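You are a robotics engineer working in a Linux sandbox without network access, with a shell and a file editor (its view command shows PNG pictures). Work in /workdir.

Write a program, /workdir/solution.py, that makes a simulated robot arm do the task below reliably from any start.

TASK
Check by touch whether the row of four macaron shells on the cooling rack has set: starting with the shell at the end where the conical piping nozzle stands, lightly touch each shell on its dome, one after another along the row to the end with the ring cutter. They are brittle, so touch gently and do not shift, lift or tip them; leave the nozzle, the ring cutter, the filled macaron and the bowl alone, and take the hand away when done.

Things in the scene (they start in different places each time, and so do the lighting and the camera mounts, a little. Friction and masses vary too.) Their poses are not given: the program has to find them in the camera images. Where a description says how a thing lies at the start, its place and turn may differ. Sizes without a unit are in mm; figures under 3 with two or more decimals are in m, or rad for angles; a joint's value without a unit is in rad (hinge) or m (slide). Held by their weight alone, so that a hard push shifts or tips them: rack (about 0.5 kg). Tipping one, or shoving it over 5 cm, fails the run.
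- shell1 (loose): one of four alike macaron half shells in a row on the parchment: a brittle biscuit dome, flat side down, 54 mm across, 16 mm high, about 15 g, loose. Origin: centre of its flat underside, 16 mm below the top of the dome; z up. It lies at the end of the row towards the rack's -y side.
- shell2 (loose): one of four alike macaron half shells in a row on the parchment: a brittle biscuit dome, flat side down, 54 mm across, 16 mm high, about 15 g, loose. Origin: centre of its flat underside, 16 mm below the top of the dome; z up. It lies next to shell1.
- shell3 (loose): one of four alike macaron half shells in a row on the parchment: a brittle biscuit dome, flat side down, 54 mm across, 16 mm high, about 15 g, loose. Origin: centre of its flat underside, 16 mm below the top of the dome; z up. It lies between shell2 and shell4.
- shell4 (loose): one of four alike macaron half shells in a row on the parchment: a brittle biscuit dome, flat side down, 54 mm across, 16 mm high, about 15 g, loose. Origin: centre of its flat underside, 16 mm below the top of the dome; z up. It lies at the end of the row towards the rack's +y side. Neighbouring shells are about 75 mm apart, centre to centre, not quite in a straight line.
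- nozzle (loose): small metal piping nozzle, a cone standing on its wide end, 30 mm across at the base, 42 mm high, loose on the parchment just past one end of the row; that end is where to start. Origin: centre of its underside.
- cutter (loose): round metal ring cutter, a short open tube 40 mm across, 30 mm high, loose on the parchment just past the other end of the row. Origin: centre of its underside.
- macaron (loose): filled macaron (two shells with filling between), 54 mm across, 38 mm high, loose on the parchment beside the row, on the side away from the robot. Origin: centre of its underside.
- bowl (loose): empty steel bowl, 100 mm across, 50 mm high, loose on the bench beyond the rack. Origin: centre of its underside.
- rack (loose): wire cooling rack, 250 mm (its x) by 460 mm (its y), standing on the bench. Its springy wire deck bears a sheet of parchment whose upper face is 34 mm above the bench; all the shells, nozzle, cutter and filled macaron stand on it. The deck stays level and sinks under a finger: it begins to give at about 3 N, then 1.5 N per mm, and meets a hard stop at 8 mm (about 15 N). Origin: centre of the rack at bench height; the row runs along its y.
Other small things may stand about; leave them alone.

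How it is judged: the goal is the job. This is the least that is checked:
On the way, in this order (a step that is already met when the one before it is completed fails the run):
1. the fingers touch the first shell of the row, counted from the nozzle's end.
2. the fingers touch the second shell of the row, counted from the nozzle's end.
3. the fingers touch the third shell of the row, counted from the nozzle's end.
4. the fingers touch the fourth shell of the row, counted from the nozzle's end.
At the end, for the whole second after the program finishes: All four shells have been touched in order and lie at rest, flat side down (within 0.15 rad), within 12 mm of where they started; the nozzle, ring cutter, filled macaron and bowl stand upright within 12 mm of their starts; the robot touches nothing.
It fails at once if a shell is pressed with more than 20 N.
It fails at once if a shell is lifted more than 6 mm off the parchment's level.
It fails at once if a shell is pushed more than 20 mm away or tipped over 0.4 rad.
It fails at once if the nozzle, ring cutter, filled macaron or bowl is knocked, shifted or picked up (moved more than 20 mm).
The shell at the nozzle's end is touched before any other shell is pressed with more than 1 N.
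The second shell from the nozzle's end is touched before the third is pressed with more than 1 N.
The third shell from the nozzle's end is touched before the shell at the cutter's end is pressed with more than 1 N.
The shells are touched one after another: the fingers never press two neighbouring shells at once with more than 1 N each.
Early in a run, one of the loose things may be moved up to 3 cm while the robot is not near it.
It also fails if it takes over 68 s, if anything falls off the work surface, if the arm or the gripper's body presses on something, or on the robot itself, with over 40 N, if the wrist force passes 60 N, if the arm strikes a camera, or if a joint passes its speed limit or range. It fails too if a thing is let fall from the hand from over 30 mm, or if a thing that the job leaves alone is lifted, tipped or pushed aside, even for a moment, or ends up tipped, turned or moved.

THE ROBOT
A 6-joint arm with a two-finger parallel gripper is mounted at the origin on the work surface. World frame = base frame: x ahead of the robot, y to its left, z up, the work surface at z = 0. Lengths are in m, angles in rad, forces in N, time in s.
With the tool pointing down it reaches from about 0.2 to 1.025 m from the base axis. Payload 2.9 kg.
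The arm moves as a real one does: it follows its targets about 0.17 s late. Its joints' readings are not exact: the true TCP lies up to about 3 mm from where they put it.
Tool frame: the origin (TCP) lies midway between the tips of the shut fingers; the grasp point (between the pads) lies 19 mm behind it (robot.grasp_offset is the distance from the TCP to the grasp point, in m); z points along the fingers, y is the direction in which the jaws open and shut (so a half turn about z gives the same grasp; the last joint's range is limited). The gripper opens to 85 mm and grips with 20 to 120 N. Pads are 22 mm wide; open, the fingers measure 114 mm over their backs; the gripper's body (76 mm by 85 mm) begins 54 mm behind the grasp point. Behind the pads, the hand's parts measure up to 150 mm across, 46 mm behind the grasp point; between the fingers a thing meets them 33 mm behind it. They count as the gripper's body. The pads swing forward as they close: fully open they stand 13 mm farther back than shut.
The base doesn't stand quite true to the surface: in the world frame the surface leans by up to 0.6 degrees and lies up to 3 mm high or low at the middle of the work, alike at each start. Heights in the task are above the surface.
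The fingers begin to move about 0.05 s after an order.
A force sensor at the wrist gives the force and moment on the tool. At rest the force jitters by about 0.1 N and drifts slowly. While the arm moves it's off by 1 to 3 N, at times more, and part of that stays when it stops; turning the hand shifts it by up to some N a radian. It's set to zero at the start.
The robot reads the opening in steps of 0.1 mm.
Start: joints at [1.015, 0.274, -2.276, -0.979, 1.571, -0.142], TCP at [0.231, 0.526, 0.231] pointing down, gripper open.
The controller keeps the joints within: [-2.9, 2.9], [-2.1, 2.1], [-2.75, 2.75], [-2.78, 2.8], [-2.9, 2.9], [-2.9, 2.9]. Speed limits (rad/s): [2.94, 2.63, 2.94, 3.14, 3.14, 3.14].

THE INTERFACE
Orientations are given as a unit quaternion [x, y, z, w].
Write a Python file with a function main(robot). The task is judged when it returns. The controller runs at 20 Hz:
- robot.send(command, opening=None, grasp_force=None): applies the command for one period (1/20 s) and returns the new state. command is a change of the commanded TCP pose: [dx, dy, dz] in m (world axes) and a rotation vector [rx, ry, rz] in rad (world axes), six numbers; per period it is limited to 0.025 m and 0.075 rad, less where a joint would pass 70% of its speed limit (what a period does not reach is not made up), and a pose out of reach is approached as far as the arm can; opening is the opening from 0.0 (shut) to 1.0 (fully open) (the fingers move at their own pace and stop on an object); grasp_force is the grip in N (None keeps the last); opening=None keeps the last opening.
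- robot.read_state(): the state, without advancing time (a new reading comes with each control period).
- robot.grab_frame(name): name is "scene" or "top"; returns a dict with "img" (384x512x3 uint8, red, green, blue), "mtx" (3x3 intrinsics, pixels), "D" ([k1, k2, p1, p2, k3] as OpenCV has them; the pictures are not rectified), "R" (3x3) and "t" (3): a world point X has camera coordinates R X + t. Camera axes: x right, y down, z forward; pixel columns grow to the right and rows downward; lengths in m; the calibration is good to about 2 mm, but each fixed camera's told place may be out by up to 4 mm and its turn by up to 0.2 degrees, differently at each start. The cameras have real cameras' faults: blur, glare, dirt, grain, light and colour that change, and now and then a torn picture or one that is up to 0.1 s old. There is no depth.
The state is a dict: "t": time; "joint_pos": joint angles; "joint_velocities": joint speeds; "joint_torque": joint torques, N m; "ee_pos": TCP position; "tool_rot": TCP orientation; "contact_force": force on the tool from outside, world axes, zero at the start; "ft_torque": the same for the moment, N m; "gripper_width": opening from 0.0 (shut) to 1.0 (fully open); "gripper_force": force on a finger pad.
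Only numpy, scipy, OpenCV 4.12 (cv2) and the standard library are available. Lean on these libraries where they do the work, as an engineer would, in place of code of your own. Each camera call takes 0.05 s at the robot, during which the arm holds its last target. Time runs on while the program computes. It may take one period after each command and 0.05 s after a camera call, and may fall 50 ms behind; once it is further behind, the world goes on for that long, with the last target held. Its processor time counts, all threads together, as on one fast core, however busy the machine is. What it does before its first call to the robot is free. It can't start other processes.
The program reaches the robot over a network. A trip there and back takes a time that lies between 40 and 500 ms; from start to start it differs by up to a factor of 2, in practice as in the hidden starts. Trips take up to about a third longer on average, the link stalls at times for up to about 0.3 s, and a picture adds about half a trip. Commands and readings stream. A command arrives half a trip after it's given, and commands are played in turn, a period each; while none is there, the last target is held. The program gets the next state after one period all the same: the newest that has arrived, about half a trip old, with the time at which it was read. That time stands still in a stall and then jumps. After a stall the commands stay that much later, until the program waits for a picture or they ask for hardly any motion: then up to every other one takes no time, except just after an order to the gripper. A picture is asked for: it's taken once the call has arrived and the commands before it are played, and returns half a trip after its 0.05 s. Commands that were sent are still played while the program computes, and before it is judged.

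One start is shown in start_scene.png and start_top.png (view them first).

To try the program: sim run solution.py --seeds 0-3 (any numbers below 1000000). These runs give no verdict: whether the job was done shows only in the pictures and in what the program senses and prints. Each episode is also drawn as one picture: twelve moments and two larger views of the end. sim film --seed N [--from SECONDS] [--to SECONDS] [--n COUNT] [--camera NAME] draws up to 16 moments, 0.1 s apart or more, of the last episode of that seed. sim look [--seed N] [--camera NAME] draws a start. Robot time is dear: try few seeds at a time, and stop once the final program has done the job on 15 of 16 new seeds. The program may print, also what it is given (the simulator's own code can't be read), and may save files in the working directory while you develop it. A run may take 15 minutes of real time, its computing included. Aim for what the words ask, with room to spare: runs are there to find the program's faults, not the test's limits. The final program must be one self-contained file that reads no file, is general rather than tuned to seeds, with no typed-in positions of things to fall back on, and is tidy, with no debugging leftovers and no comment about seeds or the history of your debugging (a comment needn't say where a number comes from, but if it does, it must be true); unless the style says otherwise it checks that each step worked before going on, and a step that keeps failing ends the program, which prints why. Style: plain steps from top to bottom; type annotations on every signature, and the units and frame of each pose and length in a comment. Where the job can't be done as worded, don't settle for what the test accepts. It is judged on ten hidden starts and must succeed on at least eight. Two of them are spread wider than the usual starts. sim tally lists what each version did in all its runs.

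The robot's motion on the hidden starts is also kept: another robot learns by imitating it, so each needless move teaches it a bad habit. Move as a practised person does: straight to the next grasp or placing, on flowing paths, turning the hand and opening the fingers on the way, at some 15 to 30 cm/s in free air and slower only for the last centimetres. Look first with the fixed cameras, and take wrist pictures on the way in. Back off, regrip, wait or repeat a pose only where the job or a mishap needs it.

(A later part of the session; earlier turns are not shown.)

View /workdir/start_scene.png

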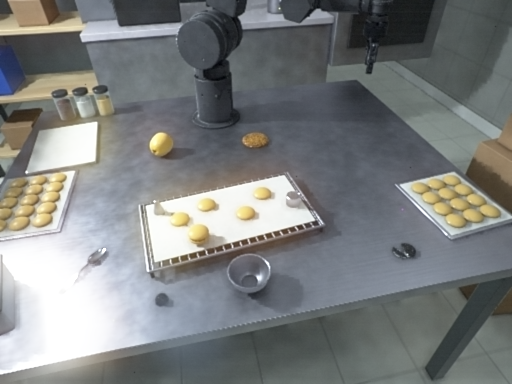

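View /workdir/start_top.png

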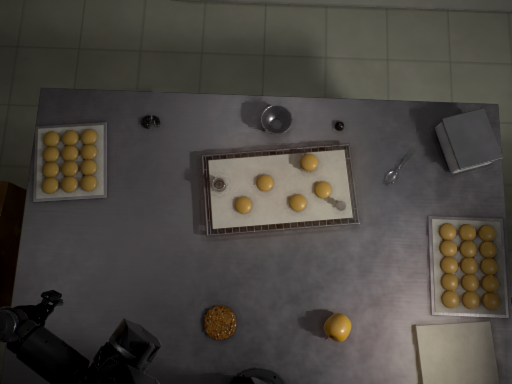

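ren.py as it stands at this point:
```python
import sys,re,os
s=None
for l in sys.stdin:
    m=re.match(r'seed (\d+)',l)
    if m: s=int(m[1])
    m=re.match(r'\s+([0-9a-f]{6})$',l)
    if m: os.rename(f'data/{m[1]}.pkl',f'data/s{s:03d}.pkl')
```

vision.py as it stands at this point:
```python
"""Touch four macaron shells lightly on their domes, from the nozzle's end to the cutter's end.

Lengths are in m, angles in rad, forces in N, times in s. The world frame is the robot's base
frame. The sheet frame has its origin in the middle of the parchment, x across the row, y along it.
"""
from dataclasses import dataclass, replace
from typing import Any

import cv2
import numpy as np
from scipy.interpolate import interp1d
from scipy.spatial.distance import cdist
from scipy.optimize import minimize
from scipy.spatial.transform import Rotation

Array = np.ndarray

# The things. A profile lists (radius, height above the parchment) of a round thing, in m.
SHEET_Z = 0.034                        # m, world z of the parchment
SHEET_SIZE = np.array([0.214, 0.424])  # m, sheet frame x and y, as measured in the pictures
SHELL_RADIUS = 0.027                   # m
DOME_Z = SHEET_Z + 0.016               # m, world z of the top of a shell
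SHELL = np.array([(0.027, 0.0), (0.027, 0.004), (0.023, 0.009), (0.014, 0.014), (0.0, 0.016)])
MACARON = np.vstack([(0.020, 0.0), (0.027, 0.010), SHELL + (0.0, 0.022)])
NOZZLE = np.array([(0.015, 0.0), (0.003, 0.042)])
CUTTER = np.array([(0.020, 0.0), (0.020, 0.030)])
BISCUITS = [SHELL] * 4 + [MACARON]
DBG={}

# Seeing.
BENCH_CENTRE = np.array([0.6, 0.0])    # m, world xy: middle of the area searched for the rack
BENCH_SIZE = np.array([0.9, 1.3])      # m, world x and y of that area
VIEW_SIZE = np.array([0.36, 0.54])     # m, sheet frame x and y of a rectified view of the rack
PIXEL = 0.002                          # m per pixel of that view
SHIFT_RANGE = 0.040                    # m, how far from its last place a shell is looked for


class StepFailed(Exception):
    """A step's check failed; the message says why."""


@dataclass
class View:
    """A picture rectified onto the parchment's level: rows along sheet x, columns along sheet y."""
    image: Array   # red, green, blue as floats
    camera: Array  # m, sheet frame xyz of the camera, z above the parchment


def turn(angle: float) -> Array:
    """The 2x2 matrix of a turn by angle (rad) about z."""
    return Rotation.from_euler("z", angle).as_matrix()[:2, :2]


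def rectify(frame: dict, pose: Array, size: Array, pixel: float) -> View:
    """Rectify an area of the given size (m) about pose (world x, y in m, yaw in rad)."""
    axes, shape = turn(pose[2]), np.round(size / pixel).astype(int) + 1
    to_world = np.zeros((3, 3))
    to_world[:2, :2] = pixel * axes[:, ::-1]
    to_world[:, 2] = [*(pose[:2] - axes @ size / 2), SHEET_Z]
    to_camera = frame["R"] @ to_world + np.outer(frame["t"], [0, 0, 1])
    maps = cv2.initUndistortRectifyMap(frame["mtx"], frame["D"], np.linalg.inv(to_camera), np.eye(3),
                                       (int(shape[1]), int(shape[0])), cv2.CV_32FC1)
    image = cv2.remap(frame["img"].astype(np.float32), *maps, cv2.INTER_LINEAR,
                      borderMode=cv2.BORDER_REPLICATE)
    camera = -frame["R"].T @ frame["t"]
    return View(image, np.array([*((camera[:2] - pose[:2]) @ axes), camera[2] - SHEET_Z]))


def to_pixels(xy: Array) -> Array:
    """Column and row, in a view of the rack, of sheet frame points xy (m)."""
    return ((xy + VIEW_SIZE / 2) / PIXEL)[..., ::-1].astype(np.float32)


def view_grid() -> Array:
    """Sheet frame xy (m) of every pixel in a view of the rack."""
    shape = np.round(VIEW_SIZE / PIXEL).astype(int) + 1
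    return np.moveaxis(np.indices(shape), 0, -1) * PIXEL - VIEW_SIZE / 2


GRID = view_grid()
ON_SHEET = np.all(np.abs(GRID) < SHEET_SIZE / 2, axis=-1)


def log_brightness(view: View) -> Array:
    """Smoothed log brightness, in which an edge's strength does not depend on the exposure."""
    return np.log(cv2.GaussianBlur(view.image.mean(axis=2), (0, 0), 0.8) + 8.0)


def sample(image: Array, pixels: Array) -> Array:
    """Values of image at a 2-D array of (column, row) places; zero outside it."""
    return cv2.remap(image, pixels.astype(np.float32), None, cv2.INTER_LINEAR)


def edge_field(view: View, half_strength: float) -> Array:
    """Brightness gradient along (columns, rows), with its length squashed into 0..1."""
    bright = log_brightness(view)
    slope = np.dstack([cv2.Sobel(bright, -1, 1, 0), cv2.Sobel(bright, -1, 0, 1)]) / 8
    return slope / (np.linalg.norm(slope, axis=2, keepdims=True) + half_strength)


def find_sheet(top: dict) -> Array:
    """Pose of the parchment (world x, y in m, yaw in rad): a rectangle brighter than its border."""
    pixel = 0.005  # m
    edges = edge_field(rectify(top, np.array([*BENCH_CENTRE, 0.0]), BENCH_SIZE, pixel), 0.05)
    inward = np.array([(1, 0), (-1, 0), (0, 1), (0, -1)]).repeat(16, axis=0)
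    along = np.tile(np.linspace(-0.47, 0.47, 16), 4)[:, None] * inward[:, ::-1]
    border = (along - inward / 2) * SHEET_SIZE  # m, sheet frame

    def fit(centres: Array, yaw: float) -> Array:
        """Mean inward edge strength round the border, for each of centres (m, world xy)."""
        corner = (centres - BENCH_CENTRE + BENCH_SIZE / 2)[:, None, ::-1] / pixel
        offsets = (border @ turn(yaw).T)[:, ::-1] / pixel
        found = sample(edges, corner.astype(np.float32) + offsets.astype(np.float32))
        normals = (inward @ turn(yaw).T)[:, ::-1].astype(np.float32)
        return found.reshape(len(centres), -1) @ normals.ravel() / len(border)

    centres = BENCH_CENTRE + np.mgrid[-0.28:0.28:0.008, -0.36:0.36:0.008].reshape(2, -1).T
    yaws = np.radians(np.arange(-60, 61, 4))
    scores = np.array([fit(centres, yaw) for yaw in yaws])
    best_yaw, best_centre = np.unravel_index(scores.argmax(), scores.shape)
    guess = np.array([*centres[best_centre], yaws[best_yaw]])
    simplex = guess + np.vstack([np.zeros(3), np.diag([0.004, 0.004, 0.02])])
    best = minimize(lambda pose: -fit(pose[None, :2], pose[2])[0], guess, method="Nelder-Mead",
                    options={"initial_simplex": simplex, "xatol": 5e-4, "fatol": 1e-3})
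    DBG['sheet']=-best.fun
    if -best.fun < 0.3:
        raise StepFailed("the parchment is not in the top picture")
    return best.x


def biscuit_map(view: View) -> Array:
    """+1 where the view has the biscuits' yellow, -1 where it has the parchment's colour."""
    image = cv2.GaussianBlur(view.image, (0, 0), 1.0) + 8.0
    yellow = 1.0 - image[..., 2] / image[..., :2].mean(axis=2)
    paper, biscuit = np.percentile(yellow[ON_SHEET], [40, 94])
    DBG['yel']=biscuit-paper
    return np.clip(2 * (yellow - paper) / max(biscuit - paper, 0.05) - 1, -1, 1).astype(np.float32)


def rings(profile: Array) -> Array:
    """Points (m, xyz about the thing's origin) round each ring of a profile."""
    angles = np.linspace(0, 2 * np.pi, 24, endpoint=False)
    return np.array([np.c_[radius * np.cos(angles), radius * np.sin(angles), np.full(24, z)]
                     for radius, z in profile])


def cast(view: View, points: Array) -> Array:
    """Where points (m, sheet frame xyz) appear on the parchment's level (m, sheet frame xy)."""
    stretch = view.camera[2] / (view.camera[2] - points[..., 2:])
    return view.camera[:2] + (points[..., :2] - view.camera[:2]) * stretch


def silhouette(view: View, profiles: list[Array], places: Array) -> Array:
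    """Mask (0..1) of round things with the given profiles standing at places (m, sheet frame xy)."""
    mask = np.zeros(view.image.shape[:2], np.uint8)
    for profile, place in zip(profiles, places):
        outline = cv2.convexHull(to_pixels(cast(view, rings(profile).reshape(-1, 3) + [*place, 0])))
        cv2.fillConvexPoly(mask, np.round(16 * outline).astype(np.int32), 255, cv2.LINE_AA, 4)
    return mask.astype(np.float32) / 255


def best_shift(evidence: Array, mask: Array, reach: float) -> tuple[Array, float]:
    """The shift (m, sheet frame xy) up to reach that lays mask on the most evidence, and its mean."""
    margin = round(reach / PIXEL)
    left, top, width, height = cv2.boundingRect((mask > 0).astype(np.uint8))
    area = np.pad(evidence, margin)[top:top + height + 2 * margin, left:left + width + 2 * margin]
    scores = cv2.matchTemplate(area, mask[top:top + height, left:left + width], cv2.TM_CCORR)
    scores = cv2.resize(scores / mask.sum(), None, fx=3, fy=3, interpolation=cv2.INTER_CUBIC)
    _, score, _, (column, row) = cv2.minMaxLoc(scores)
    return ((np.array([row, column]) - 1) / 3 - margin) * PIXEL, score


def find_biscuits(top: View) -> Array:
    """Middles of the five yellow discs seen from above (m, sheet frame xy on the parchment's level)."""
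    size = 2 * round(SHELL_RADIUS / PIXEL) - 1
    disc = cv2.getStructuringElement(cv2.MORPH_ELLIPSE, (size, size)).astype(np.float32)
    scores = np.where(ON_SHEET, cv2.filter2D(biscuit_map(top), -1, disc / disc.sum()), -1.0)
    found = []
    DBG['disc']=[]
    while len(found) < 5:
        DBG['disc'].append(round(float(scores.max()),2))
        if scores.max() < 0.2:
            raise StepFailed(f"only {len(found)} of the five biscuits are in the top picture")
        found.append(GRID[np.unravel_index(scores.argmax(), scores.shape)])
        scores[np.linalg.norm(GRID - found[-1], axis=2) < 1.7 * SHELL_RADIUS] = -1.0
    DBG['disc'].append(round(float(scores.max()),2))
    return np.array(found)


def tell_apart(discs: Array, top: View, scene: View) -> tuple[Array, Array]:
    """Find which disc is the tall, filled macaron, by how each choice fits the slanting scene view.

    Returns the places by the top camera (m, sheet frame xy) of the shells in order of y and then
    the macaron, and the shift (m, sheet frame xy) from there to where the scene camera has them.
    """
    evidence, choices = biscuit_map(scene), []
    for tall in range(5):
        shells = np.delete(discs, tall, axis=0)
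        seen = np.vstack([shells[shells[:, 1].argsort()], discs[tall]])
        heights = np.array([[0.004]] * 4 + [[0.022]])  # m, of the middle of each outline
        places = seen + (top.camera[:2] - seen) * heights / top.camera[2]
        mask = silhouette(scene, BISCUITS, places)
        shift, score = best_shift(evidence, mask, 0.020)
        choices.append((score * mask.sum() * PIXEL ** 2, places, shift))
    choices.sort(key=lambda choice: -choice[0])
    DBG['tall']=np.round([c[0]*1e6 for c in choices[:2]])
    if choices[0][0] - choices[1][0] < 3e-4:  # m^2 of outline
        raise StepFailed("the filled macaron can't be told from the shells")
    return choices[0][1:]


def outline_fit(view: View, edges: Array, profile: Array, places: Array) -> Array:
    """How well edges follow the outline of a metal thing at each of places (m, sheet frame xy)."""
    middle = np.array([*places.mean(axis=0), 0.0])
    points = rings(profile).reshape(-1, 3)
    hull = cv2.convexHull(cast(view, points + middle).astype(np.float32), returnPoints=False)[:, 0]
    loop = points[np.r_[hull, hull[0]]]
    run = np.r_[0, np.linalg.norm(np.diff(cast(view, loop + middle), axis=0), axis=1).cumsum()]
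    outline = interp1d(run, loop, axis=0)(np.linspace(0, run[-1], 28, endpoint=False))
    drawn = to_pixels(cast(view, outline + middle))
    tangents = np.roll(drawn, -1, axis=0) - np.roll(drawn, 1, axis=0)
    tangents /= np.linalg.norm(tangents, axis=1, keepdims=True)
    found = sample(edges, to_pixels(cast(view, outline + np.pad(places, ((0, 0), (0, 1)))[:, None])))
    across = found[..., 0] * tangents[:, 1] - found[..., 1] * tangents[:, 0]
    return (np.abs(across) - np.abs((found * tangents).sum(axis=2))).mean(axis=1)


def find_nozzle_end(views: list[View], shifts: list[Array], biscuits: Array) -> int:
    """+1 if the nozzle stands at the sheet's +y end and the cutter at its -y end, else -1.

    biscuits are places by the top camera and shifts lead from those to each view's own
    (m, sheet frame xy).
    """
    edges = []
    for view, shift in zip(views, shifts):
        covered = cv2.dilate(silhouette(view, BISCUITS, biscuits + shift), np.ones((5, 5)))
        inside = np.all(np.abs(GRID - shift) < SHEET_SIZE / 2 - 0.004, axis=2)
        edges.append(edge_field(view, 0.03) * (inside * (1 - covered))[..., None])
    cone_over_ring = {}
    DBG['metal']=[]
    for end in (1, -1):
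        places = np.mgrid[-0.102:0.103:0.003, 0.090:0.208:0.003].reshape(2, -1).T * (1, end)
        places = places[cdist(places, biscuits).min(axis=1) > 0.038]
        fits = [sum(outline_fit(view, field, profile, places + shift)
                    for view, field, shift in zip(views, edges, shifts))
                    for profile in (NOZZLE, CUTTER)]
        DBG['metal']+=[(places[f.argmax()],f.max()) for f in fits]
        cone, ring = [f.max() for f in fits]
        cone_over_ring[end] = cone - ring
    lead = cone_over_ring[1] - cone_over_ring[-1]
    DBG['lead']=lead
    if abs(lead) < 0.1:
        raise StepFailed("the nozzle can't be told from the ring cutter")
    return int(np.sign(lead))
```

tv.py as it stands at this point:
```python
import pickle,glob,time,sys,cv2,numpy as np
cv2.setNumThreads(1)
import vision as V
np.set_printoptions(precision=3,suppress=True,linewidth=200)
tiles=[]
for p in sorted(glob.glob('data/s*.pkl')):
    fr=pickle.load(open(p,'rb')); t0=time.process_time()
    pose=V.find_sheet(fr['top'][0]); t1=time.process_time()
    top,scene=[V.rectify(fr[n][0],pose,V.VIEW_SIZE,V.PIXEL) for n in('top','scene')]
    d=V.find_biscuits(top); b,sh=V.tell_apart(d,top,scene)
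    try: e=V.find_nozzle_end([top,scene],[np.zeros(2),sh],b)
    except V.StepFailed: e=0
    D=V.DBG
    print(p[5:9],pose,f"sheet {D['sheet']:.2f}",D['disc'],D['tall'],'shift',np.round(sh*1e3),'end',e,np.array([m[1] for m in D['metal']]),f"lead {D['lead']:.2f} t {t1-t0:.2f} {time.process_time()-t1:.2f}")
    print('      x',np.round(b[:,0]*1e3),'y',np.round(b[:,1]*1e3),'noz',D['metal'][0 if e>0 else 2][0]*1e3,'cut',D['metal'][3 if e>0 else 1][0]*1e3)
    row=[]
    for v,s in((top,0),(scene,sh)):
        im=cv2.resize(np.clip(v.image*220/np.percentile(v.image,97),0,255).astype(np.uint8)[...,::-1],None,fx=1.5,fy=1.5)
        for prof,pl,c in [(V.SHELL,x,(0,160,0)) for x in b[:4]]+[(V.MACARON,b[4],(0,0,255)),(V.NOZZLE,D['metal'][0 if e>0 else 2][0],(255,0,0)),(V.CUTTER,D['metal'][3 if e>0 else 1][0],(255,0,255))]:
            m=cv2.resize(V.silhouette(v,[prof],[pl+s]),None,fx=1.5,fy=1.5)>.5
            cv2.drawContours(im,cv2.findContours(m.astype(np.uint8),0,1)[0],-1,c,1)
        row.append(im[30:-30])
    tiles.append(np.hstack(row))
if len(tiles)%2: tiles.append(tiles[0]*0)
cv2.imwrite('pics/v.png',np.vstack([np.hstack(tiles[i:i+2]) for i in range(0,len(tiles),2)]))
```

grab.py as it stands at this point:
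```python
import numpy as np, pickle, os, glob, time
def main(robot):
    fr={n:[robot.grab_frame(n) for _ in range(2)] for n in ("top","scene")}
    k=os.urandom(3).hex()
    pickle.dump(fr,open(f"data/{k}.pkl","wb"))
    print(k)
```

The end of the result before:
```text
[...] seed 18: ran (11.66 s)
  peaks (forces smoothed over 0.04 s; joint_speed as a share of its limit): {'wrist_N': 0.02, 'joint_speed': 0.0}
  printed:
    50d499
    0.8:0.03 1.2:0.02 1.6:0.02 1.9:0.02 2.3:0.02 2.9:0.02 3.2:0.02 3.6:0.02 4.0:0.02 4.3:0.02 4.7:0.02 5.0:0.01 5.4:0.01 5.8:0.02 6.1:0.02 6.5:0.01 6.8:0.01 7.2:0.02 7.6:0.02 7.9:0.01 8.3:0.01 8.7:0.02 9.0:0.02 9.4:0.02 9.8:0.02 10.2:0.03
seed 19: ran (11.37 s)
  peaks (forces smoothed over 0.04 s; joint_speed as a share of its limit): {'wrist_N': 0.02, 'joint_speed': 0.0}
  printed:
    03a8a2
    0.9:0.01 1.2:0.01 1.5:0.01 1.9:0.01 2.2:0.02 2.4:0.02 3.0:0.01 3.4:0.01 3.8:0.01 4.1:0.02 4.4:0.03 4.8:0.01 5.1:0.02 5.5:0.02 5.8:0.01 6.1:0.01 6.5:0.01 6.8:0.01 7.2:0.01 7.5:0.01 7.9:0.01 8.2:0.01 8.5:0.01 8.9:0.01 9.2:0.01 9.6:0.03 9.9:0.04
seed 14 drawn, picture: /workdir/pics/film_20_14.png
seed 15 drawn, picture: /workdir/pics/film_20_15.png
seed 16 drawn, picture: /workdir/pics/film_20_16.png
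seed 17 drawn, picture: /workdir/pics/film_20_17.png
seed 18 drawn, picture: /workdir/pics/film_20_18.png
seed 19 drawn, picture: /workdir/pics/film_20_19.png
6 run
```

```bash
cd /workdir; cat > solution.py <<'E'
"""Touch four macaron shells lightly on their domes, from the nozzle's end to the cutter's end.

Lengths are in m, angles in rad, forces in N, times in s. The world frame is the robot's base
frame. The sheet frame has its origin in the middle of the parchment, x across the row, y along
it and z up from the paper.
"""
from dataclasses import dataclass
from typing import Any

import cv2
import numpy as np
from scipy.interpolate import BPoly, interp1d
from scipy.optimize import minimize
from scipy.spatial.distance import cdist

Array = np.ndarray

# The things. A profile lists (radius, height) of a round thing, in m from its underside's centre.
SHEET_Z = 0.034                        # m, world z of the parchment
SHEET_SIZE = np.array([0.214, 0.424])  # m, sheet frame x and y, as measured in the pictures
SHELL_RADIUS = 0.027                   # m
DOME_Z = SHEET_Z + 0.016               # m, world z of the top of a shell
SHELL = np.array([(0.027, 0.0), (0.027, 0.004), (0.023, 0.009), (0.014, 0.014), (0.0, 0.016)])
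MACARON = np.vstack([(0.020, 0.0), (0.027, 0.010), SHELL + (0.0, 0.022)])
NOZZLE = np.array([(0.015, 0.0), (0.003, 0.042)])
CUTTER = np.array([(0.020, 0.0), (0.020, 0.030)])
BISCUITS = [SHELL] * 4 + [MACARON]

# Seeing.
BENCH_CENTRE = np.array([0.6, 0.0])    # m, world xy: middle of the area searched for the rack
BENCH_SIZE = np.array([0.96, 1.28])    # m, world x and y of that area
VIEW_SIZE = np.array([0.36, 0.54])     # m, sheet frame x and y of a rectified view of the rack
PIXEL = 0.002                          # m per pixel of that view
GRID = np.moveaxis(np.indices(np.round(VIEW_SIZE / PIXEL).astype(int) + 1), 0, -1) * PIXEL
GRID -= VIEW_SIZE / 2                  # m, sheet frame xy of each pixel of that view
ON_SHEET = np.all(np.abs(GRID) < SHEET_SIZE / 2, axis=2)
SCENE_SHARE = 0.4                      # the scene camera's weight against the top camera's
NUDGE_RANGE = 0.038                    # m, how far from its last place a shell is looked for
SAME_PLACE = 0.005                     # m, a shell seen this near its last place has not moved

# Moving and touching.
PERIOD = 0.05                          # s
TRAVEL_SPEED = 0.28                    # m/s
HOP_SPEED = 0.20                       # m/s, from shell to shell
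HOP_LIFT = 0.065                       # m, world z: a hop's control points; it rises 3/4 of this
HOVER = 0.050                          # m above a dome, where the fingers don't hide the shell
FIRST_GAP = 0.010                      # m above a dome to start feeling, before one has been felt
NEXT_GAP = 0.005                       # m, the same once a dome's height is known
FEEL_SPEED = 0.010                     # m/s
FEEL_LEAD = 0.0025                     # m, most that the target may lie below the last TCP reading
FEEL_DEPTH = 0.009                     # m below the dome's expected top, where feeling gives up
TOUCH_FORCE = 2.0                      # N, upward
TRIES = 3


class StepFailed(Exception):
    """A step's check failed; the message says why."""


@dataclass
class View:
    """A picture rectified onto the parchment's level: rows along sheet x, columns along sheet y."""
    image: Array   # red, green, blue as floats
    camera: Array  # m, sheet frame xyz of the camera


@dataclass
class Layout:
    """Where things lie."""
    sheet: Array     # pose of the sheet frame: world x, y (m) and yaw (rad)
    biscuits: Array  # m, sheet frame xy by the scene camera: shells in touching order, macaron
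    bias: Array      # m, sheet frame xy: the scene camera's places less the top camera's

    def point(self, shell: int, z: float) -> Array:
        """World xyz (m) of the point at world height z (m) on a shell's axis."""
        place = self.biscuits[shell] - (1 - SCENE_SHARE) * self.bias
        return np.array([*(self.sheet[:2] + turn(self.sheet[2]) @ place), z])


# ---------------------------------------------------------------------------------- pictures

def turn(angle: float) -> Array:
    """The 2x2 matrix of a turn by angle (rad) about z."""
    return np.array([[np.cos(angle), -np.sin(angle)], [np.sin(angle), np.cos(angle)]])


def rectify(frame: dict, pose: Array, size: Array = VIEW_SIZE, pixel: float = PIXEL) -> View:
    """Rectify an area of size (m) about pose (world x, y in m, yaw in rad) at pixel (m) each."""
    axes = turn(pose[2])
    rows, columns = (round(side / pixel) + 1 for side in size)
    to_world = np.zeros((3, 3))
    to_world[:2, :2] = pixel * axes[:, ::-1]
    to_world[:, 2] = [*(pose[:2] - axes @ size / 2), SHEET_Z]
    to_camera = frame["R"] @ to_world + np.outer(frame["t"], [0, 0, 1])
    maps = cv2.initUndistortRectifyMap(frame["mtx"], frame["D"], np.linalg.inv(to_camera),
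                                       np.eye(3), (columns, rows), cv2.CV_32FC1)
    image = cv2.remap(frame["img"].astype(np.float32), *maps, cv2.INTER_LINEAR,
                      borderMode=cv2.BORDER_REPLICATE)
    camera = -frame["R"].T @ frame["t"]
    return View(image, np.array([*((camera[:2] - pose[:2]) @ axes), camera[2] - SHEET_Z]))


def to_pixels(view: View, points: Array) -> Array:
    """Column and row where points (m, sheet frame xyz) appear in a view of the rack."""
    stretch = view.camera[2] / (view.camera[2] - points[..., 2:])
    xy = view.camera[:2] + (points[..., :2] - view.camera[:2]) * stretch
    return ((xy + VIEW_SIZE / 2) / PIXEL)[..., ::-1].astype(np.float32)


def edge_field(view: View, half_strength: float) -> Array:
    """Slope of log brightness along (columns, rows), its length squashed into 0..1."""
    bright = np.log(cv2.GaussianBlur(view.image.mean(axis=2), (0, 0), 0.8) + 8.0)
    slope = [cv2.Sobel(bright, -1, 1, 0, scale=1 / 8), cv2.Sobel(bright, -1, 0, 1, scale=1 / 8)]
    return np.dstack(slope) / (cv2.magnitude(*slope) + half_strength)[..., None]


def biscuit_map(view: View) -> Array:
    """+1 where a view of the rack has the biscuits' yellow, -1 where it has the paper's colour."""
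    red, green, blue = cv2.split(cv2.GaussianBlur(view.image, (0, 0), 1.0) + 8.0)
    yellow = 1.0 - 2 * blue / (red + green)
    paper, biscuit = np.percentile(yellow[ON_SHEET], [40, 95])
    return np.clip(2 * (yellow - paper) / max(biscuit - paper, 0.05) - 1, -1, 1).astype(np.float32)


def surface(profile: Array) -> Array:
    """Points (m, xyz from the underside's centre) round every ring of a profile."""
    angles = np.linspace(0, 2 * np.pi, 24, endpoint=False)
    return np.vstack([np.c_[radius * np.cos(angles), radius * np.sin(angles), np.full(24, z)]
                      for radius, z in profile])


def silhouette(view: View, profiles: list[Array], places: Array) -> Array:
    """Mask (0 or 1) of round things with these profiles standing at places (m, sheet frame xy)."""
    mask = np.zeros(view.image.shape[:2], np.uint8)
    for profile, place in zip(profiles, places):
        outline = cv2.convexHull(to_pixels(view, surface(profile) + [*place, 0.0]))
        cv2.fillConvexPoly(mask, np.round(16 * outline).astype(np.int32), 1, shift=4)
    return mask.astype(np.float32)


def best_shift(evidence: Array, mask: Array, reach: float) -> tuple[Array, float]:
    """The shift (m, sheet frame xy, up to reach) that lays mask on most evidence, and its mean."""
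    margin = round(reach / PIXEL)
    left, top, width, height = cv2.boundingRect(mask.astype(np.uint8))
    area = np.pad(evidence, margin)[top:top + height + 2 * margin, left:left + width + 2 * margin]
    scores = cv2.matchTemplate(area, mask[top:top + height, left:left + width], cv2.TM_CCORR)
    shifts = (np.moveaxis(np.indices(scores.shape), 0, -1) - margin) * PIXEL
    scores = np.where(np.linalg.norm(shifts, axis=2) <= reach, scores / mask.sum(), -1.0)
    return shifts[scores > scores.max() - 0.01].mean(axis=0), float(scores.max())


# ---------------------------------------------------------------------------------- finding things

def find_sheet(top: dict) -> Array:
    """Pose of the parchment (world x, y in m, yaw in rad): a rectangle brighter than its border."""
    pixel = 0.004  # m
    edges = edge_field(rectify(top, np.array([*BENCH_CENTRE, 0.0]), BENCH_SIZE, pixel), 0.04)
    inward = np.array([(1, 0), (-1, 0), (0, 1), (0, -1)]).repeat(24, axis=0)
    along = np.tile(np.linspace(-0.47, 0.47, 24), 4)[:, None] * inward[:, ::-1]
    border = (along - inward / 2) * SHEET_SIZE  # m, sheet frame xy

    def misfit(pose: Array) -> float:
        """Minus the mean inward edge strength round a sheet at pose (world x, y, yaw)."""
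        at = (border @ turn(pose[2]).T + pose[:2] - BENCH_CENTRE + BENCH_SIZE / 2) / pixel
        found = cv2.remap(edges, at[None, :, ::-1].astype(np.float32), None, cv2.INTER_LINEAR)[0]
        return -float((found[:, ::-1] * (inward @ turn(pose[2]).T)).sum(axis=1).mean())

    coarse = cv2.pyrDown(edges)
    half = int(np.linalg.norm(SHEET_SIZE) / 2 / (2 * pixel)) + 1
    guesses = []
    for yaw in np.radians(np.arange(-88, 90, 4)):
        template = np.zeros((2 * half + 1, 2 * half + 1, 2), np.float32)
        rows, columns = np.round(border @ turn(yaw).T / (2 * pixel)).astype(int).T + half
        template[rows, columns] = (inward @ turn(yaw).T)[:, ::-1]
        _, score, _, (column, row) = cv2.minMaxLoc(cv2.matchTemplate(coarse, template, cv2.TM_CCORR))
        centre = BENCH_CENTRE - BENCH_SIZE / 2 + (np.array([row, column]) + half) * 2 * pixel
        guesses.append((score, np.array([*centre, yaw])))
    guess = max(guesses, key=lambda scored: scored[0])[1]
    simplex = guess + np.vstack([np.zeros(3), np.diag([0.004, 0.004, 0.02])])
    best = minimize(misfit, guess, method="Nelder-Mead",
                    options={"initial_simplex": simplex, "xatol": 5e-4, "fatol": 1e-3})
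    if -best.fun < 0.4:
        raise StepFailed("the parchment does not show in the top picture")
    return best.x


def find_discs(top: View) -> Array:
    """Middles of the five yellow discs seen from above (m, sheet frame xy at the paper's level)."""
    size = 2 * round(SHELL_RADIUS / PIXEL) - 1
    disc = cv2.getStructuringElement(cv2.MORPH_ELLIPSE, (size, size)).astype(np.float32)
    scores = np.where(ON_SHEET, cv2.filter2D(biscuit_map(top), -1, disc / disc.sum()), -1.0)
    found = []
    while len(found) < 5:
        if scores.max() < -0.3:
            raise StepFailed(f"only {len(found)} of the five biscuits show in the top picture")
        peak = GRID[np.unravel_index(scores.argmax(), scores.shape)]
        around = np.linalg.norm(GRID - peak, axis=2) < 1.7 * SHELL_RADIUS
        found.append(GRID[around & (scores > scores.max() - 0.02)].mean(axis=0))
        scores[around] = -1.0
    return np.array(found)


def find_macaron(discs: Array, top: View, scene: View) -> tuple[Array, Array]:
    """Find which disc is the tall, filled macaron, by how each choice fits the slanting scene view.

    Returns the top camera's places of the shells in order of y and then of the macaron, and the
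    shift from those to the scene camera's places (all m, sheet frame xy).
    """
    heights = np.array([[0.004]] * 4 + [[0.022]])  # m, sheet frame z of each disc's outline
    evidence, choices = biscuit_map(scene), []
    for tall in range(5):
        shells = np.delete(discs, tall, axis=0)
        seen = np.vstack([shells[shells[:, 1].argsort()], discs[tall]])
        places = seen + (top.camera[:2] - seen) * heights / top.camera[2]
        mask = silhouette(scene, BISCUITS, places)
        shift, score = best_shift(evidence, mask, 0.022)
        choices.append(((score + 0.5) * mask.sum() * PIXEL ** 2, places, shift))
    best, second = sorted(choices, key=lambda choice: -choice[0])[:2]
    if best[0] - second[0] < 5e-4:  # m^2 of yellow explained
        raise StepFailed("the filled macaron can't be told from the shells")
    return best[1], best[2]


def outline_fit(view: View, edges: Array, shape: Array, places: Array) -> Array:
    """How well edges follow the outline of a profile standing at places (m, sheet frame xy)."""
    places = np.pad(places, ((0, 0), (0, 1)))
    middle, points = places.mean(axis=0), surface(shape)
    hull = cv2.convexHull(to_pixels(view, points + middle), returnPoints=False).ravel()
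    loop = points[np.r_[hull, hull[0]]]
    run = np.r_[0, np.linalg.norm(np.diff(to_pixels(view, loop + middle), axis=0), axis=1).cumsum()]
    outline = interp1d(run, loop, axis=0)(np.linspace(0, run[-1], 24, endpoint=False))
    drawn = to_pixels(view, outline + middle)
    tangents = np.roll(drawn, -1, axis=0) - np.roll(drawn, 1, axis=0)
    dx, dy = (tangents / np.linalg.norm(tangents, axis=1, keepdims=True)).T
    at = to_pixels(view, places[:, None] + outline)
    gx, gy = cv2.split(cv2.remap(edges, at, None, cv2.INTER_LINEAR))
    return (np.abs(gx * dy - gy * dx) - np.abs(gx * dx + gy * dy)).mean(axis=1)


def find_nozzle_end(top: View, scene: View, biscuits: Array, bias: Array) -> int:
    """+1 if the nozzle stands at the sheet's +y end and the cutter at its -y end, else -1.

    biscuits are the top camera's places and bias leads to the scene camera's (m, sheet frame xy).
    """
    fields = []
    for view, shift in ((top, np.zeros(2)), (scene, bias)):
        covered = cv2.dilate(silhouette(view, BISCUITS, biscuits + shift), np.ones((5, 5)))
        paper = np.all(np.abs(GRID - shift) < SHEET_SIZE / 2 - 0.004, axis=2) * (1 - covered)
        fields.append((view, edge_field(view, 0.03) * paper[..., None], shift))

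    def best_fit(shapes: list[Array], end: int) -> float:
        """The best fit of a thing's outlines, in both views, at one end of the sheet."""
        places = np.mgrid[-0.093:0.094:0.003, 0.100:0.200:0.003].reshape(2, -1).T * (1, end)
        places = places[cdist(places, biscuits).min(axis=1) > 0.038]
        return float(sum(outline_fit(view, edges, shape, places + shift)
                         for view, edges, shift in fields for shape in shapes).max())

    opening = np.array([(0.016, 0.030)])  # profile of the cutter's open top
    lead = best_fit([CUTTER, opening], -1) - best_fit([CUTTER, opening], 1)
    if abs(lead) < 0.15:
        raise StepFailed("the ring cutter can't be told from the nozzle")
    return int(np.sign(lead))


def survey(top_frame: dict, scene_frame: dict) -> Layout:
    """Find the sheet and the biscuits on it, and put the shells in touching order."""
    sheet = find_sheet(top_frame)
    top, scene = rectify(top_frame, sheet), rectify(scene_frame, sheet)
    biscuits, bias = find_macaron(find_discs(top), top, scene)
    if find_nozzle_end(top, scene, biscuits, bias) > 0:
        biscuits = biscuits[[3, 2, 1, 0, 4]]
    return Layout(sheet, biscuits + bias, bias)
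E
cat > tv.py <<'E'
import pickle,glob,time,sys,cv2,numpy as np,types,re
cv2.setNumThreads(1)
src=open('solution.py').read()
src=src.replace("    if abs(lead) <","    DBG['lead']=lead\n    if abs(lead) <").replace("    if -best.fun <","    DBG['sheet']=-best.fun\n    if -best.fun <").replace("    if best[0] - second[0]","    DBG['tall']=1e6*(best[0]-second[0])\n    if best[0] - second[0]").replace("        if scores.max() < -","        DBG['disc']=scores.max()\n        if scores.max() < -")
V=types.ModuleType('V'); sys.modules['V']=V; V.DBG={}; exec(src,V.__dict__)
np.set_printoptions(precision=3,suppress=True,linewidth=200)
rng=np.random.default_rng(0)
def aug(f):
    im=f['img'].astype(np.float32)
    im=cv2.GaussianBlur(im,(0,0),rng.uniform(.3,1.0))
    y,x=np.indices(im.shape[:2]); c=rng.uniform((120,150),(390,260)); r=rng.uniform(20,70)
    im=im*rng.uniform(.6,1.25)*rng.uniform(.93,1.07,3)+rng.uniform(0,80)*np.exp(-((x-c[0])**2+(y-c[1])**2)/2/r/r)[...,None]
    im+=rng.normal(0,rng.uniform(0,5),im.shape)
    return dict(f,img=np.clip(im,0,255).astype(np.uint8))
if __name__=='__main__':
  N=int(sys.argv[1])
  for p in sorted(glob.glob('data/s*.pkl')):
    fr=pickle.load(open(p,'rb')); t0=time.process_time()
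    L=V.survey(fr['top'][0],fr['scene'][0]); D=dict(V.DBG); t=time.process_time()-t0
    P=np.array([L.point(i,0) for i in range(4)])
    errs=[];fails=[];leads=[]
    for k in range(N):
        try:
            M=V.survey(aug(fr['top'][0]),aug(fr['scene'][0])); leads.append(abs(V.DBG['lead']))
            errs.append(np.abs(np.array([M.point(i,0) for i in range(4)])-P).max()*1e3)
        except V.StepFailed as e: fails.append(str(e)[:16])
    print(p[5:9],L.sheet,{k:round(float(v),2) for k,v in D.items()},np.round(L.bias*1e3),'y',np.round(L.biscuits[:4,1]*1e3),f't {t:.2f}',*([f'aug err {max(errs):.0f} minlead {min(leads):.2f}',fails] if N else []))
E
python3 tv.py 12
```

```text
s000 [ 0.527 -0.022 -0.433] {'sheet': 0.83, 'disc': 0.2, 'tall': 2886.32, 'lead': 1.16} [-2. -1.] y [135.  22. -60. -82.] t 0.63 aug err 2 minlead 0.92 []
s001 [0.643 0.121 0.132] {'sheet': 0.88, 'disc': 0.78, 'tall': 2931.05, 'lead': -0.96} [ 6. -7.] y [-96. -67.  10.  72.] t 0.65 aug err 1 minlead 0.75 []
s002 [ 0.57   0.033 -0.158] {'sheet': 0.84, 'disc': 0.76, 'tall': 2447.89, 'lead': 1.41} [-6. -1.] y [  98.   10.   -8. -110.] t 0.67 aug err 2 minlead 0.97 []
s003 [ 0.568 -0.033  0.388] {'sheet': 0.87, 'disc': 0.75, 'tall': 2671.67, 'lead': -1.0} [4. 2.] y [-130.  -32.   22.  119.] t 0.63 aug err 1 minlead 0.78 []
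s004 [ 0.657 -0.067 -0.436] {'sheet': 0.84, 'disc': 0.78, 'tall': 2419.99, 'lead': -1.34} [-2. -1.] y [-115.  -40.   33.  117.] t 0.66 aug err 2 minlead 1.14 []
s005 [ 0.521 -0.064 -0.   ] {'sheet': 0.89, 'disc': 0.71, 'tall': 2369.47, 'lead': 1.29} [ 0. -2.] y [ 138.   47.  -32. -115.] t 0.68 aug err 2 minlead 0.83 []
s006 [ 0.657 -0.148  0.072] {'sheet': 0.77, 'disc': 0.73, 'tall': 2736.16, 'lead': 0.9} [ 1. -3.] y [ 111.   50.  -47. -111.] t 1.02 aug err 2 minlead 0.73 []
s007 [0.662 0.071 0.069] {'sheet': 0.86, 'disc': 0.76, 'tall': 3021.55, 'lead': -1.22} [-1.  3.] y [-145.  -66.   34.  119.] t 0.78 aug err 1 minlead 0.96 []
s008 [0.599 0.217 0.053] {'sheet': 0.82, 'disc': 0.76, 'tall': 2908.72, 'lead': 1.36} [ 7. -0.] y [ 110.   82.  -32. -124.] t 0.72 aug err 1 minlead 0.95 []
s009 [ 0.623  0.035 -0.042] {'sheet': 0.86, 'disc': 0.74, 'tall': 2427.9, 'lead': 1.72} [-7. -1.] y [165.  32. -10. -77.] t 0.71 aug err 2 minlead 1.06 []
s010 [ 0.582 -0.073 -0.213] {'sheet': 0.82, 'disc': 0.74, 'tall': 2967.92, 'lead': 1.1} [7. 1.] y [ 132.   -8.  -94. -158.] t 0.71 aug err 1 minlead 1.00 []
s011 [ 0.622  0.049 -0.389] {'sheet': 0.79, 'disc': 0.55, 'tall': 2552.98, 'lead': -1.52} [ 6. -2.] y [-123.  -55.   55.   90.] t 0.76 aug err 1 minlead 1.24 []
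s012 [ 0.497  0.011 -0.136] {'sheet': 0.88, 'disc': 0.73, 'tall': 2661.59, 'lead': -1.11} [ 7. -5.] y [-172.  -44.   60.   92.] t 0.72 aug err 1 minlead 0.90 []
s013 [ 0.583  0.126 -0.1  ] {'sheet': 0.84, 'disc': 0.74, 'tall': 2864.74, 'lead': 1.36} [-7. -5.] y [ 109.   23.  -40. -126.] t 0.89 aug err 1 minlead 1.15 []
s014 [ 0.587 -0.12  -0.116] {'sheet': 0.87, 'disc': 0.74, 'tall': 2358.22, 'lead': -1.57} [ 0. -1.] y [-155.  -82.    6.   92.] t 0.68 aug err 1 minlead 1.44 []
s015 [0.641 0.038 0.023] {'sheet': 0.88, 'disc': 0.76, 'tall': 2789.9, 'lead': 1.03} [1. 1.] y [169.  44. -42. -76.] t 0.73 aug err 1 minlead 0.62 []
s016 [ 0.597 -0.147  0.072] {'sheet': 0.87, 'disc': 0.75, 'tall': 3318.62, 'lead': -1.37} [10.  5.] y [-125.  -79.   30.  108.] t 0.77 aug err 1 minlead 0.99 []
s017 [ 0.592 -0.168  0.096] {'sheet': 0.77, 'disc': 0.75, 'tall': 2686.15, 'lead': 0.82} [10. -3.] y [ 99. -21. -59. -99.] t 0.80 aug err 2 minlead 0.39 []
s018 [ 0.517  0.018 -0.563] {'sheet': 0.81, 'disc': 0.73, 'tall': 2702.85, 'lead': 0.78} [4. 3.] y [ 125.   44.  -38. -108.] t 0.70 aug err 3 minlead 0.63 []
s019 [ 0.557 -0.014 -0.48 ] {'sheet': 0.83, 'disc': 0.74, 'tall': 2655.87, 'lead': 1.05} [-3. -5.] y [171.  30. -56. -66.] t 0.75 aug err 2 minlead 0.95 []
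```

```bash
cd /workdir; cat >> solution.py <<'E'


def relocate(layout: Layout, scene_frame: dict, shell: int) -> tuple[Array, bool]:
    """How far a shell lies from its last place (m, sheet frame xy), and whether it shows clearly."""
    scene = rectify(scene_frame, layout.sheet)
    evidence = biscuit_map(scene)
    common, _ = best_shift(evidence, silhouette(scene, BISCUITS, layout.biscuits), NUDGE_RANGE)
    places = layout.biscuits + common
    others = silhouette(scene, BISCUITS[1:], np.delete(places, shell, axis=0))
    shift, score = best_shift(evidence * (1 - others), silhouette(scene, [SHELL], places[[shell]]),
                              NUDGE_RANGE)
    return common + shift, score


# ---------------------------------------------------------------------------------- moving

class Arm:
    """Streams TCP positions (m, world) with the hand pointing down and the fingers shut."""

    def __init__(self, robot: Any) -> None:
        self.robot = robot
        self.state = robot.read_state()
        self.target = np.array(self.state["ee_pos"])  # m, world: the commanded TCP

    def step(self, target: Array) -> None:
        """Command the TCP to target (m, world) for one period."""
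        self.state = self.robot.send([*(target - self.target), 0.0, 0.0, 0.0], 0.0, 20.0)
        self.target = np.array(target)

    def sweep(self, controls: list[Array], speed: float) -> None:
        """Follow the Bezier curve from here through controls (m, world), easing in and out."""
        curve = BPoly(np.array([self.target, *controls])[:, None], [0, 1])(np.linspace(0, 1, 100))
        run = np.r_[0, np.linalg.norm(np.diff(curve, axis=0), axis=1).cumsum()]
        steps = np.convolve(np.ones(int(run[-1] / (speed * PERIOD)) + 1), np.hanning(10)[1:-1])
        for point in interp1d(run / run[-1], curve, axis=0)(steps.cumsum() / steps.cumsum()[-1]):
            self.step(point)
E
cat > dev1.py <<'E'
exec(open('/workdir/solution.py').read())
import pickle,os
def main(robot):
    log=[];fr={'top':[],'scene':[]}
    class A(Arm):
        tag=''
        def step(s,t):
            Arm.step(s,t); log.append((s.tag,s.state['t'],*s.target,*s.state['ee_pos'],*s.state['contact_force']))
    def grab(n):
        fr[n].append(robot.grab_frame(n)); return fr[n][-1]
    L=survey(grab('top'),grab('scene'))
    a=A(robot); up=np.array([0,0,1.])
    dome=DOME_Z
    for i in range(4):
        a.tag='move'
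        if i==0:
            h=L.point(0,dome+HOVER)
            a.sweep([h+up*0.1,h],TRAVEL_SPEED)
            print(relocate(L,grab('scene'),0))
            a.tag='down'; a.sweep([L.point(0,dome+FIRST_GAP)],0.15)
        else:
            g=L.point(i,dome+NEXT_GAP)
            a.sweep([a.target+up*HOP_LIFT,g+up*HOP_LIFT,g],HOP_SPEED)
        a.tag='feel'; F=[]
        while a.target[2]>dome-FEEL_DEPTH:
            z=min(a.target[2],max(a.target[2]-FEEL_SPEED*PERIOD,a.state['ee_pos'][2]-FEEL_LEAD))
            a.step(L.point(i,z)); F.append(a.state['contact_force'][2])
            if len(F)>6 and F[-1]-np.median(F[-7:-2])>TOUCH_FORCE: break
        dome=a.state['ee_pos'][2]; print('dome',dome,a.state['t'])
        a.tag='hold'; a.step(L.point(i,dome-0.0005))
        f=grab('scene'); print([(np.round(r[0]*1e3),round(r[1],2)) for r in [relocate(L,f,min(i+1,3))]])
        a.step(a.target)
    a.tag='away'; a.sweep([a.target+up*.1,a.target+[-.1,0,.15]],TRAVEL_SPEED)
    for _ in range(5): a.step(a.target)
    grab('scene')
    k=os.urandom(3).hex(); fr['log']=log; pickle.dump(fr,open(f'data/{k}.pkl','wb')); print(k)
E
python3 - <<'E'
import cProfile,pstats,pickle,cv2,glob,numpy as np
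cv2.setNumThreads(1)
import solution as V
fr=pickle.load(open('data/s001.pkl','rb'))
cProfile.run("L=V.survey(fr['top'][0],fr['scene'][0]);V.relocate(L,fr['scene'][1],1)",'/tmp/p');pstats.Stats('/tmp/p').sort_stats('cumtime').print_stats(18)
A=[]
for p in sorted(glob.glob('data/s*.pkl')):
    fr=pickle.load(open(p,'rb'));L=V.survey(fr['top'][0],fr['scene'][0]);b=(L.biscuits-L.bias)[:4]; A.append(b[b[:,1].argsort()]*1e3)
A=np.array(A);print(A.mean(0),A.std(0),A.min(0),A.max(0),A[-1],np.sort(np.diff(A[...,1]).ravel()).round())
E
```

```text
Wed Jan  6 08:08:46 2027    /tmp/p

         18321 function calls (18273 primitive calls) in 0.649 seconds

   Ordered by: cumulative time
   List reduced from 275 to 18 due to restriction <18>

   ncalls  tottime  percall  cumtime  percall filename:lineno(function)
        1    0.000    0.000    0.649    0.649 {built-in method builtins.exec}
        1    0.000    0.000    0.649    0.649 <string>:1(<module>)
        1    0.000    0.000    0.631    0.631 /workdir/solution.py:265(survey)
       52    0.523    0.010    0.523    0.010 {matchTemplate}
        1    0.009    0.009    0.513    0.513 /workdir/solution.py:154(find_sheet)
        1    0.002    0.002    0.050    0.050 /workdir/solution.py:240(find_nozzle_end)
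        1    0.000    0.000    0.042    0.042 /workdir/solution.py:203(find_macaron)
        7    0.001    0.000    0.041    0.006 /workdir/solution.py:141(best_shift)
        2    0.000    0.000    0.040    0.020 /workdir/solution.py:251(best_fit)
        2    0.000    0.000    0.039    0.020 {built-in method builtins.sum}
       10    0.000    0.000    0.039    0.004 /workdir/solution.py:255(<genexpr>)
        8    0.008    0.001    0.039    0.005 /workdir/solution.py:224(outline_fit)
        1    0.002    0.002    0.023    0.023 /workdir/solution.py:187(find_discs)
       77    0.016    0.000    0.018    0.000 /workdir/solution.py:103(to_pixels)
        1    0.000    0.000    0.017    0.017 /workdir/solution.py:275(relocate)
       10    0.001    0.000    0.016    0.002 /workdir/solution.py:132(silhouette)
        1    0.016    0.016    0.016    0.016 {filter2D}
       53    0.003    0.000    0.014    0.000 /workdir/solution.py:125(surface)


[[ -25.29252629 -114.47111264]
 [  -7.70074181  -48.05517868]
 [ -17.94739477   31.41188338]
 [ -17.36628382  119.76681143]] [[41.45248428 28.26225739]
 [42.38579238 22.13041244]
 [35.9764992  23.42622199]
 [35.73558812 25.98953428]] [[ -69.53839225 -166.56585277]
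 [ -61.29041095  -95.023838  ]
 [ -69.79757195  -18.30497741]
 [ -71.26330861   78.34709637]] [[ 73.9690396  -61.40139043]
 [ 65.64359725  -7.16947685]
 [ 48.60837176  81.98968164]
 [ 61.51254842 176.2878504 ]] [[-41.18446748 -61.40139043]
 [ 52.22906634 -51.09598279]
 [-43.51149501  34.67160342]
 [  0.36959561 176.2878504 ]] [ 10.  18.  22.  28.  28.  32.  34.  35.  38.  40.  42.  46.  55.  60.
  61.  63.  63.  64.  67.  67.  70.  74.  74.  74.  78.  78.  78.  79.
  81.  82.  82.  83.  83.  85.  86.  86.  86.  86.  86.  86.  88.  88.
  91.  92.  97.  97.  98.  99. 102. 104. 109. 110. 113. 113. 121. 126.
 127. 133. 140. 142.]
```

```bash
cd /workdir; python3 - <<'E'
s=open('solution.py').read()
a=s.index("    coarse = cv2.pyrDown(edges)"); b=s.index("    simplex = guess")
s=s[:a]+'''    # Coarse search of all poses; with directions as complex numbers, one convolution per yaw.
    coarse = cv2.pyrDown(edges) @ np.array([1j, 1], np.complex64)
    half = int(np.linalg.norm(SHEET_SIZE) / 2 / (2 * pixel)) + 1
    yaws = np.radians(np.arange(-88, 90, 4))
    kernels = np.zeros((len(yaws), 2 * half + 1, 2 * half + 1), np.complex64)
    for kernel, yaw in zip(kernels, yaws):
        rows, columns = half - np.round(border @ turn(yaw).T / (2 * pixel)).astype(int).T
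        kernel[rows, columns] = inward @ turn(yaw).T @ (1, -1j)
    scores = fftconvolve(coarse[None], kernels, mode="valid", axes=(1, 2)).real
    index, *corner = np.unravel_index(scores.argmax(), scores.shape)
    centre = BENCH_CENTRE - BENCH_SIZE / 2 + (np.array(corner) + half) * 2 * pixel
    guess = np.array([*centre, yaws[index]])
'''+s[b:]
s=s.replace("from scipy.spatial","from scipy.signal import fftconvolve\nfrom scipy.spatial")
open('solution.py','w').write(s)
E
python3 tv.py 0 | cut -c1-170; cat solution.py > dev.py; tail -n +2 dev1.py >> dev.py; sim run dev.py --seeds 20-21 | tee log.txt | python3 ren.py; cat log.txt
```

```text
s000 [ 0.527 -0.022 -0.433] {'sheet': 0.83, 'disc': 0.2, 'tall': 2886.32, 'lead': 1.16} [-2. -1.] y [135.  22. -60. -82.] t 1.16
s001 [0.643 0.121 0.132] {'sheet': 0.88, 'disc': 0.78, 'tall': 2931.05, 'lead': -0.96} [ 6. -7.] y [-96. -67.  10.  72.] t 0.20
s002 [ 0.57   0.033 -0.158] {'sheet': 0.84, 'disc': 0.76, 'tall': 2447.89, 'lead': 1.41} [-6. -1.] y [  98.   10.   -8. -110.] t 0.20
s003 [ 0.568 -0.033  0.388] {'sheet': 0.87, 'disc': 0.75, 'tall': 2671.67, 'lead': -1.0} [4. 2.] y [-130.  -32.   22.  119.] t 0.20
s004 [ 0.657 -0.067 -0.436] {'sheet': 0.84, 'disc': 0.78, 'tall': 2419.99, 'lead': -1.34} [-2. -1.] y [-115.  -40.   33.  117.] t 0.19
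s005 [ 0.521 -0.064 -0.   ] {'sheet': 0.89, 'disc': 0.71, 'tall': 2369.47, 'lead': 1.29} [ 0. -2.] y [ 138.   47.  -32. -115.] t 0.19
s006 [ 0.657 -0.148  0.072] {'sheet': 0.77, 'disc': 0.73, 'tall': 2736.16, 'lead': 0.9} [ 1. -3.] y [ 111.   50.  -47. -111.] t 0.19
s007 [0.662 0.071 0.069] {'sheet': 0.86, 'disc': 0.76, 'tall': 3021.55, 'lead': -1.22} [-1.  3.] y [-145.  -66.   34.  119.] t 0.19
s008 [0.599 0.217 0.053] {'sheet': 0.82, 'disc': 0.76, 'tall': 2908.72, 'lead': 1.36} [ 7. -0.] y [ 110.   82.  -32. -124.] t 0.20
s009 [ 0.623  0.035 -0.042] {'sheet': 0.86, 'disc': 0.74, 'tall': 2427.9, 'lead': 1.72} [-7. -1.] y [165.  32. -10. -77.] t 0.20
s010 [ 0.582 -0.073 -0.213] {'sheet': 0.82, 'disc': 0.74, 'tall': 2967.92, 'lead': 1.1} [7. 1.] y [ 132.   -8.  -94. -158.] t 0.21
s011 [ 0.622  0.049 -0.389] {'sheet': 0.79, 'disc': 0.55, 'tall': 2552.98, 'lead': -1.52} [ 6. -2.] y [-123.  -55.   55.   90.] t 0.20
s012 [ 0.497  0.011 -0.136] {'sheet': 0.88, 'disc': 0.73, 'tall': 2661.59, 'lead': -1.11} [ 7. -5.] y [-172.  -44.   60.   92.] t 0.26
s013 [ 0.583  0.126 -0.1  ] {'sheet': 0.84, 'disc': 0.74, 'tall': 2864.74, 'lead': 1.36} [-7. -5.] y [ 109.   23.  -40. -126.] t 0.19
s014 [ 0.587 -0.12  -0.116] {'sheet': 0.87, 'disc': 0.74, 'tall': 2358.22, 'lead': -1.57} [ 0. -1.] y [-155.  -82.    6.   92.] t 0.52
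s015 [0.641 0.038 0.023] {'sheet': 0.88, 'disc': 0.76, 'tall': 2789.9, 'lead': 1.03} [1. 1.] y [169.  44. -42. -76.] t 0.25
s016 [ 0.597 -0.147  0.072] {'sheet': 0.87, 'disc': 0.75, 'tall': 3318.62, 'lead': -1.37} [10.  5.] y [-125.  -79.   30.  108.] t 0.22
s017 [ 0.592 -0.168  0.096] {'sheet': 0.77, 'disc': 0.75, 'tall': 2686.15, 'lead': 0.82} [10. -3.] y [ 99. -21. -59. -99.] t 0.20
s018 [ 0.517  0.018 -0.563] {'sheet': 0.81, 'disc': 0.73, 'tall': 2702.85, 'lead': 0.78} [4. 3.] y [ 125.   44.  -38. -108.] t 0.20
s019 [ 0.557 -0.014 -0.48 ] {'sheet': 0.83, 'disc': 0.74, 'tall': 2655.87, 'lead': 1.05} [-3. -5.] y [171.  30. -56. -66.] t 0.20
seed 20: ran (17.17 s, 0.4 s of it while the program computed)
  peaks (forces smoothed over 0.04 s; joint_speed as a share of its limit): {'wrist_N': 6.04, 'joint_speed': 0.57}
  printed:
    (array([ 0.00033333, -0.00033333]), 0.5509134531021118)
    dome 0.048869980865464964 6.0
    [(array([ 0., -1.]), 0.57)]
    dome 0.0483463078921396 8.825
    [(array([2., 0.]), 0.56)]
    dome 0.04745629379287216 11.4667
    [(array([4., 1.]), 0.62)]
    dome 0.04731489025790564 14.0833
    [(array([4., 0.]), 0.49)]
    d68dd0
seed 21: ran (17.94 s, 0.14 s of it while the program computed)
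  peaks (forces smoothed over 0.04 s; joint_speed as a share of its limit): {'wrist_N': 5.66, 'joint_speed': 0.5}
  printed:
    (array([-0.00193333,  0.00153333]), 0.5528222322463989)
    dome 0.04864785123758676 5.5917
    [(array([0., 0.]), 0.58)]
    dome 0.048709921660205824 8.825
    [(array([ 5., -2.]), 0.65)]
    dome 0.04772963448633828 11.8417
    [(array([ 2., -0.]), 0.64)]
    dome 0.04729892599499692 14.8417
    [(array([ 6., -2.]), 0.46)]
    589992
seed 20 drawn, picture: /workdir/pics/film_22_20.png
seed 21 drawn, picture: /workdir/pics/film_22_21.png
2 run
```

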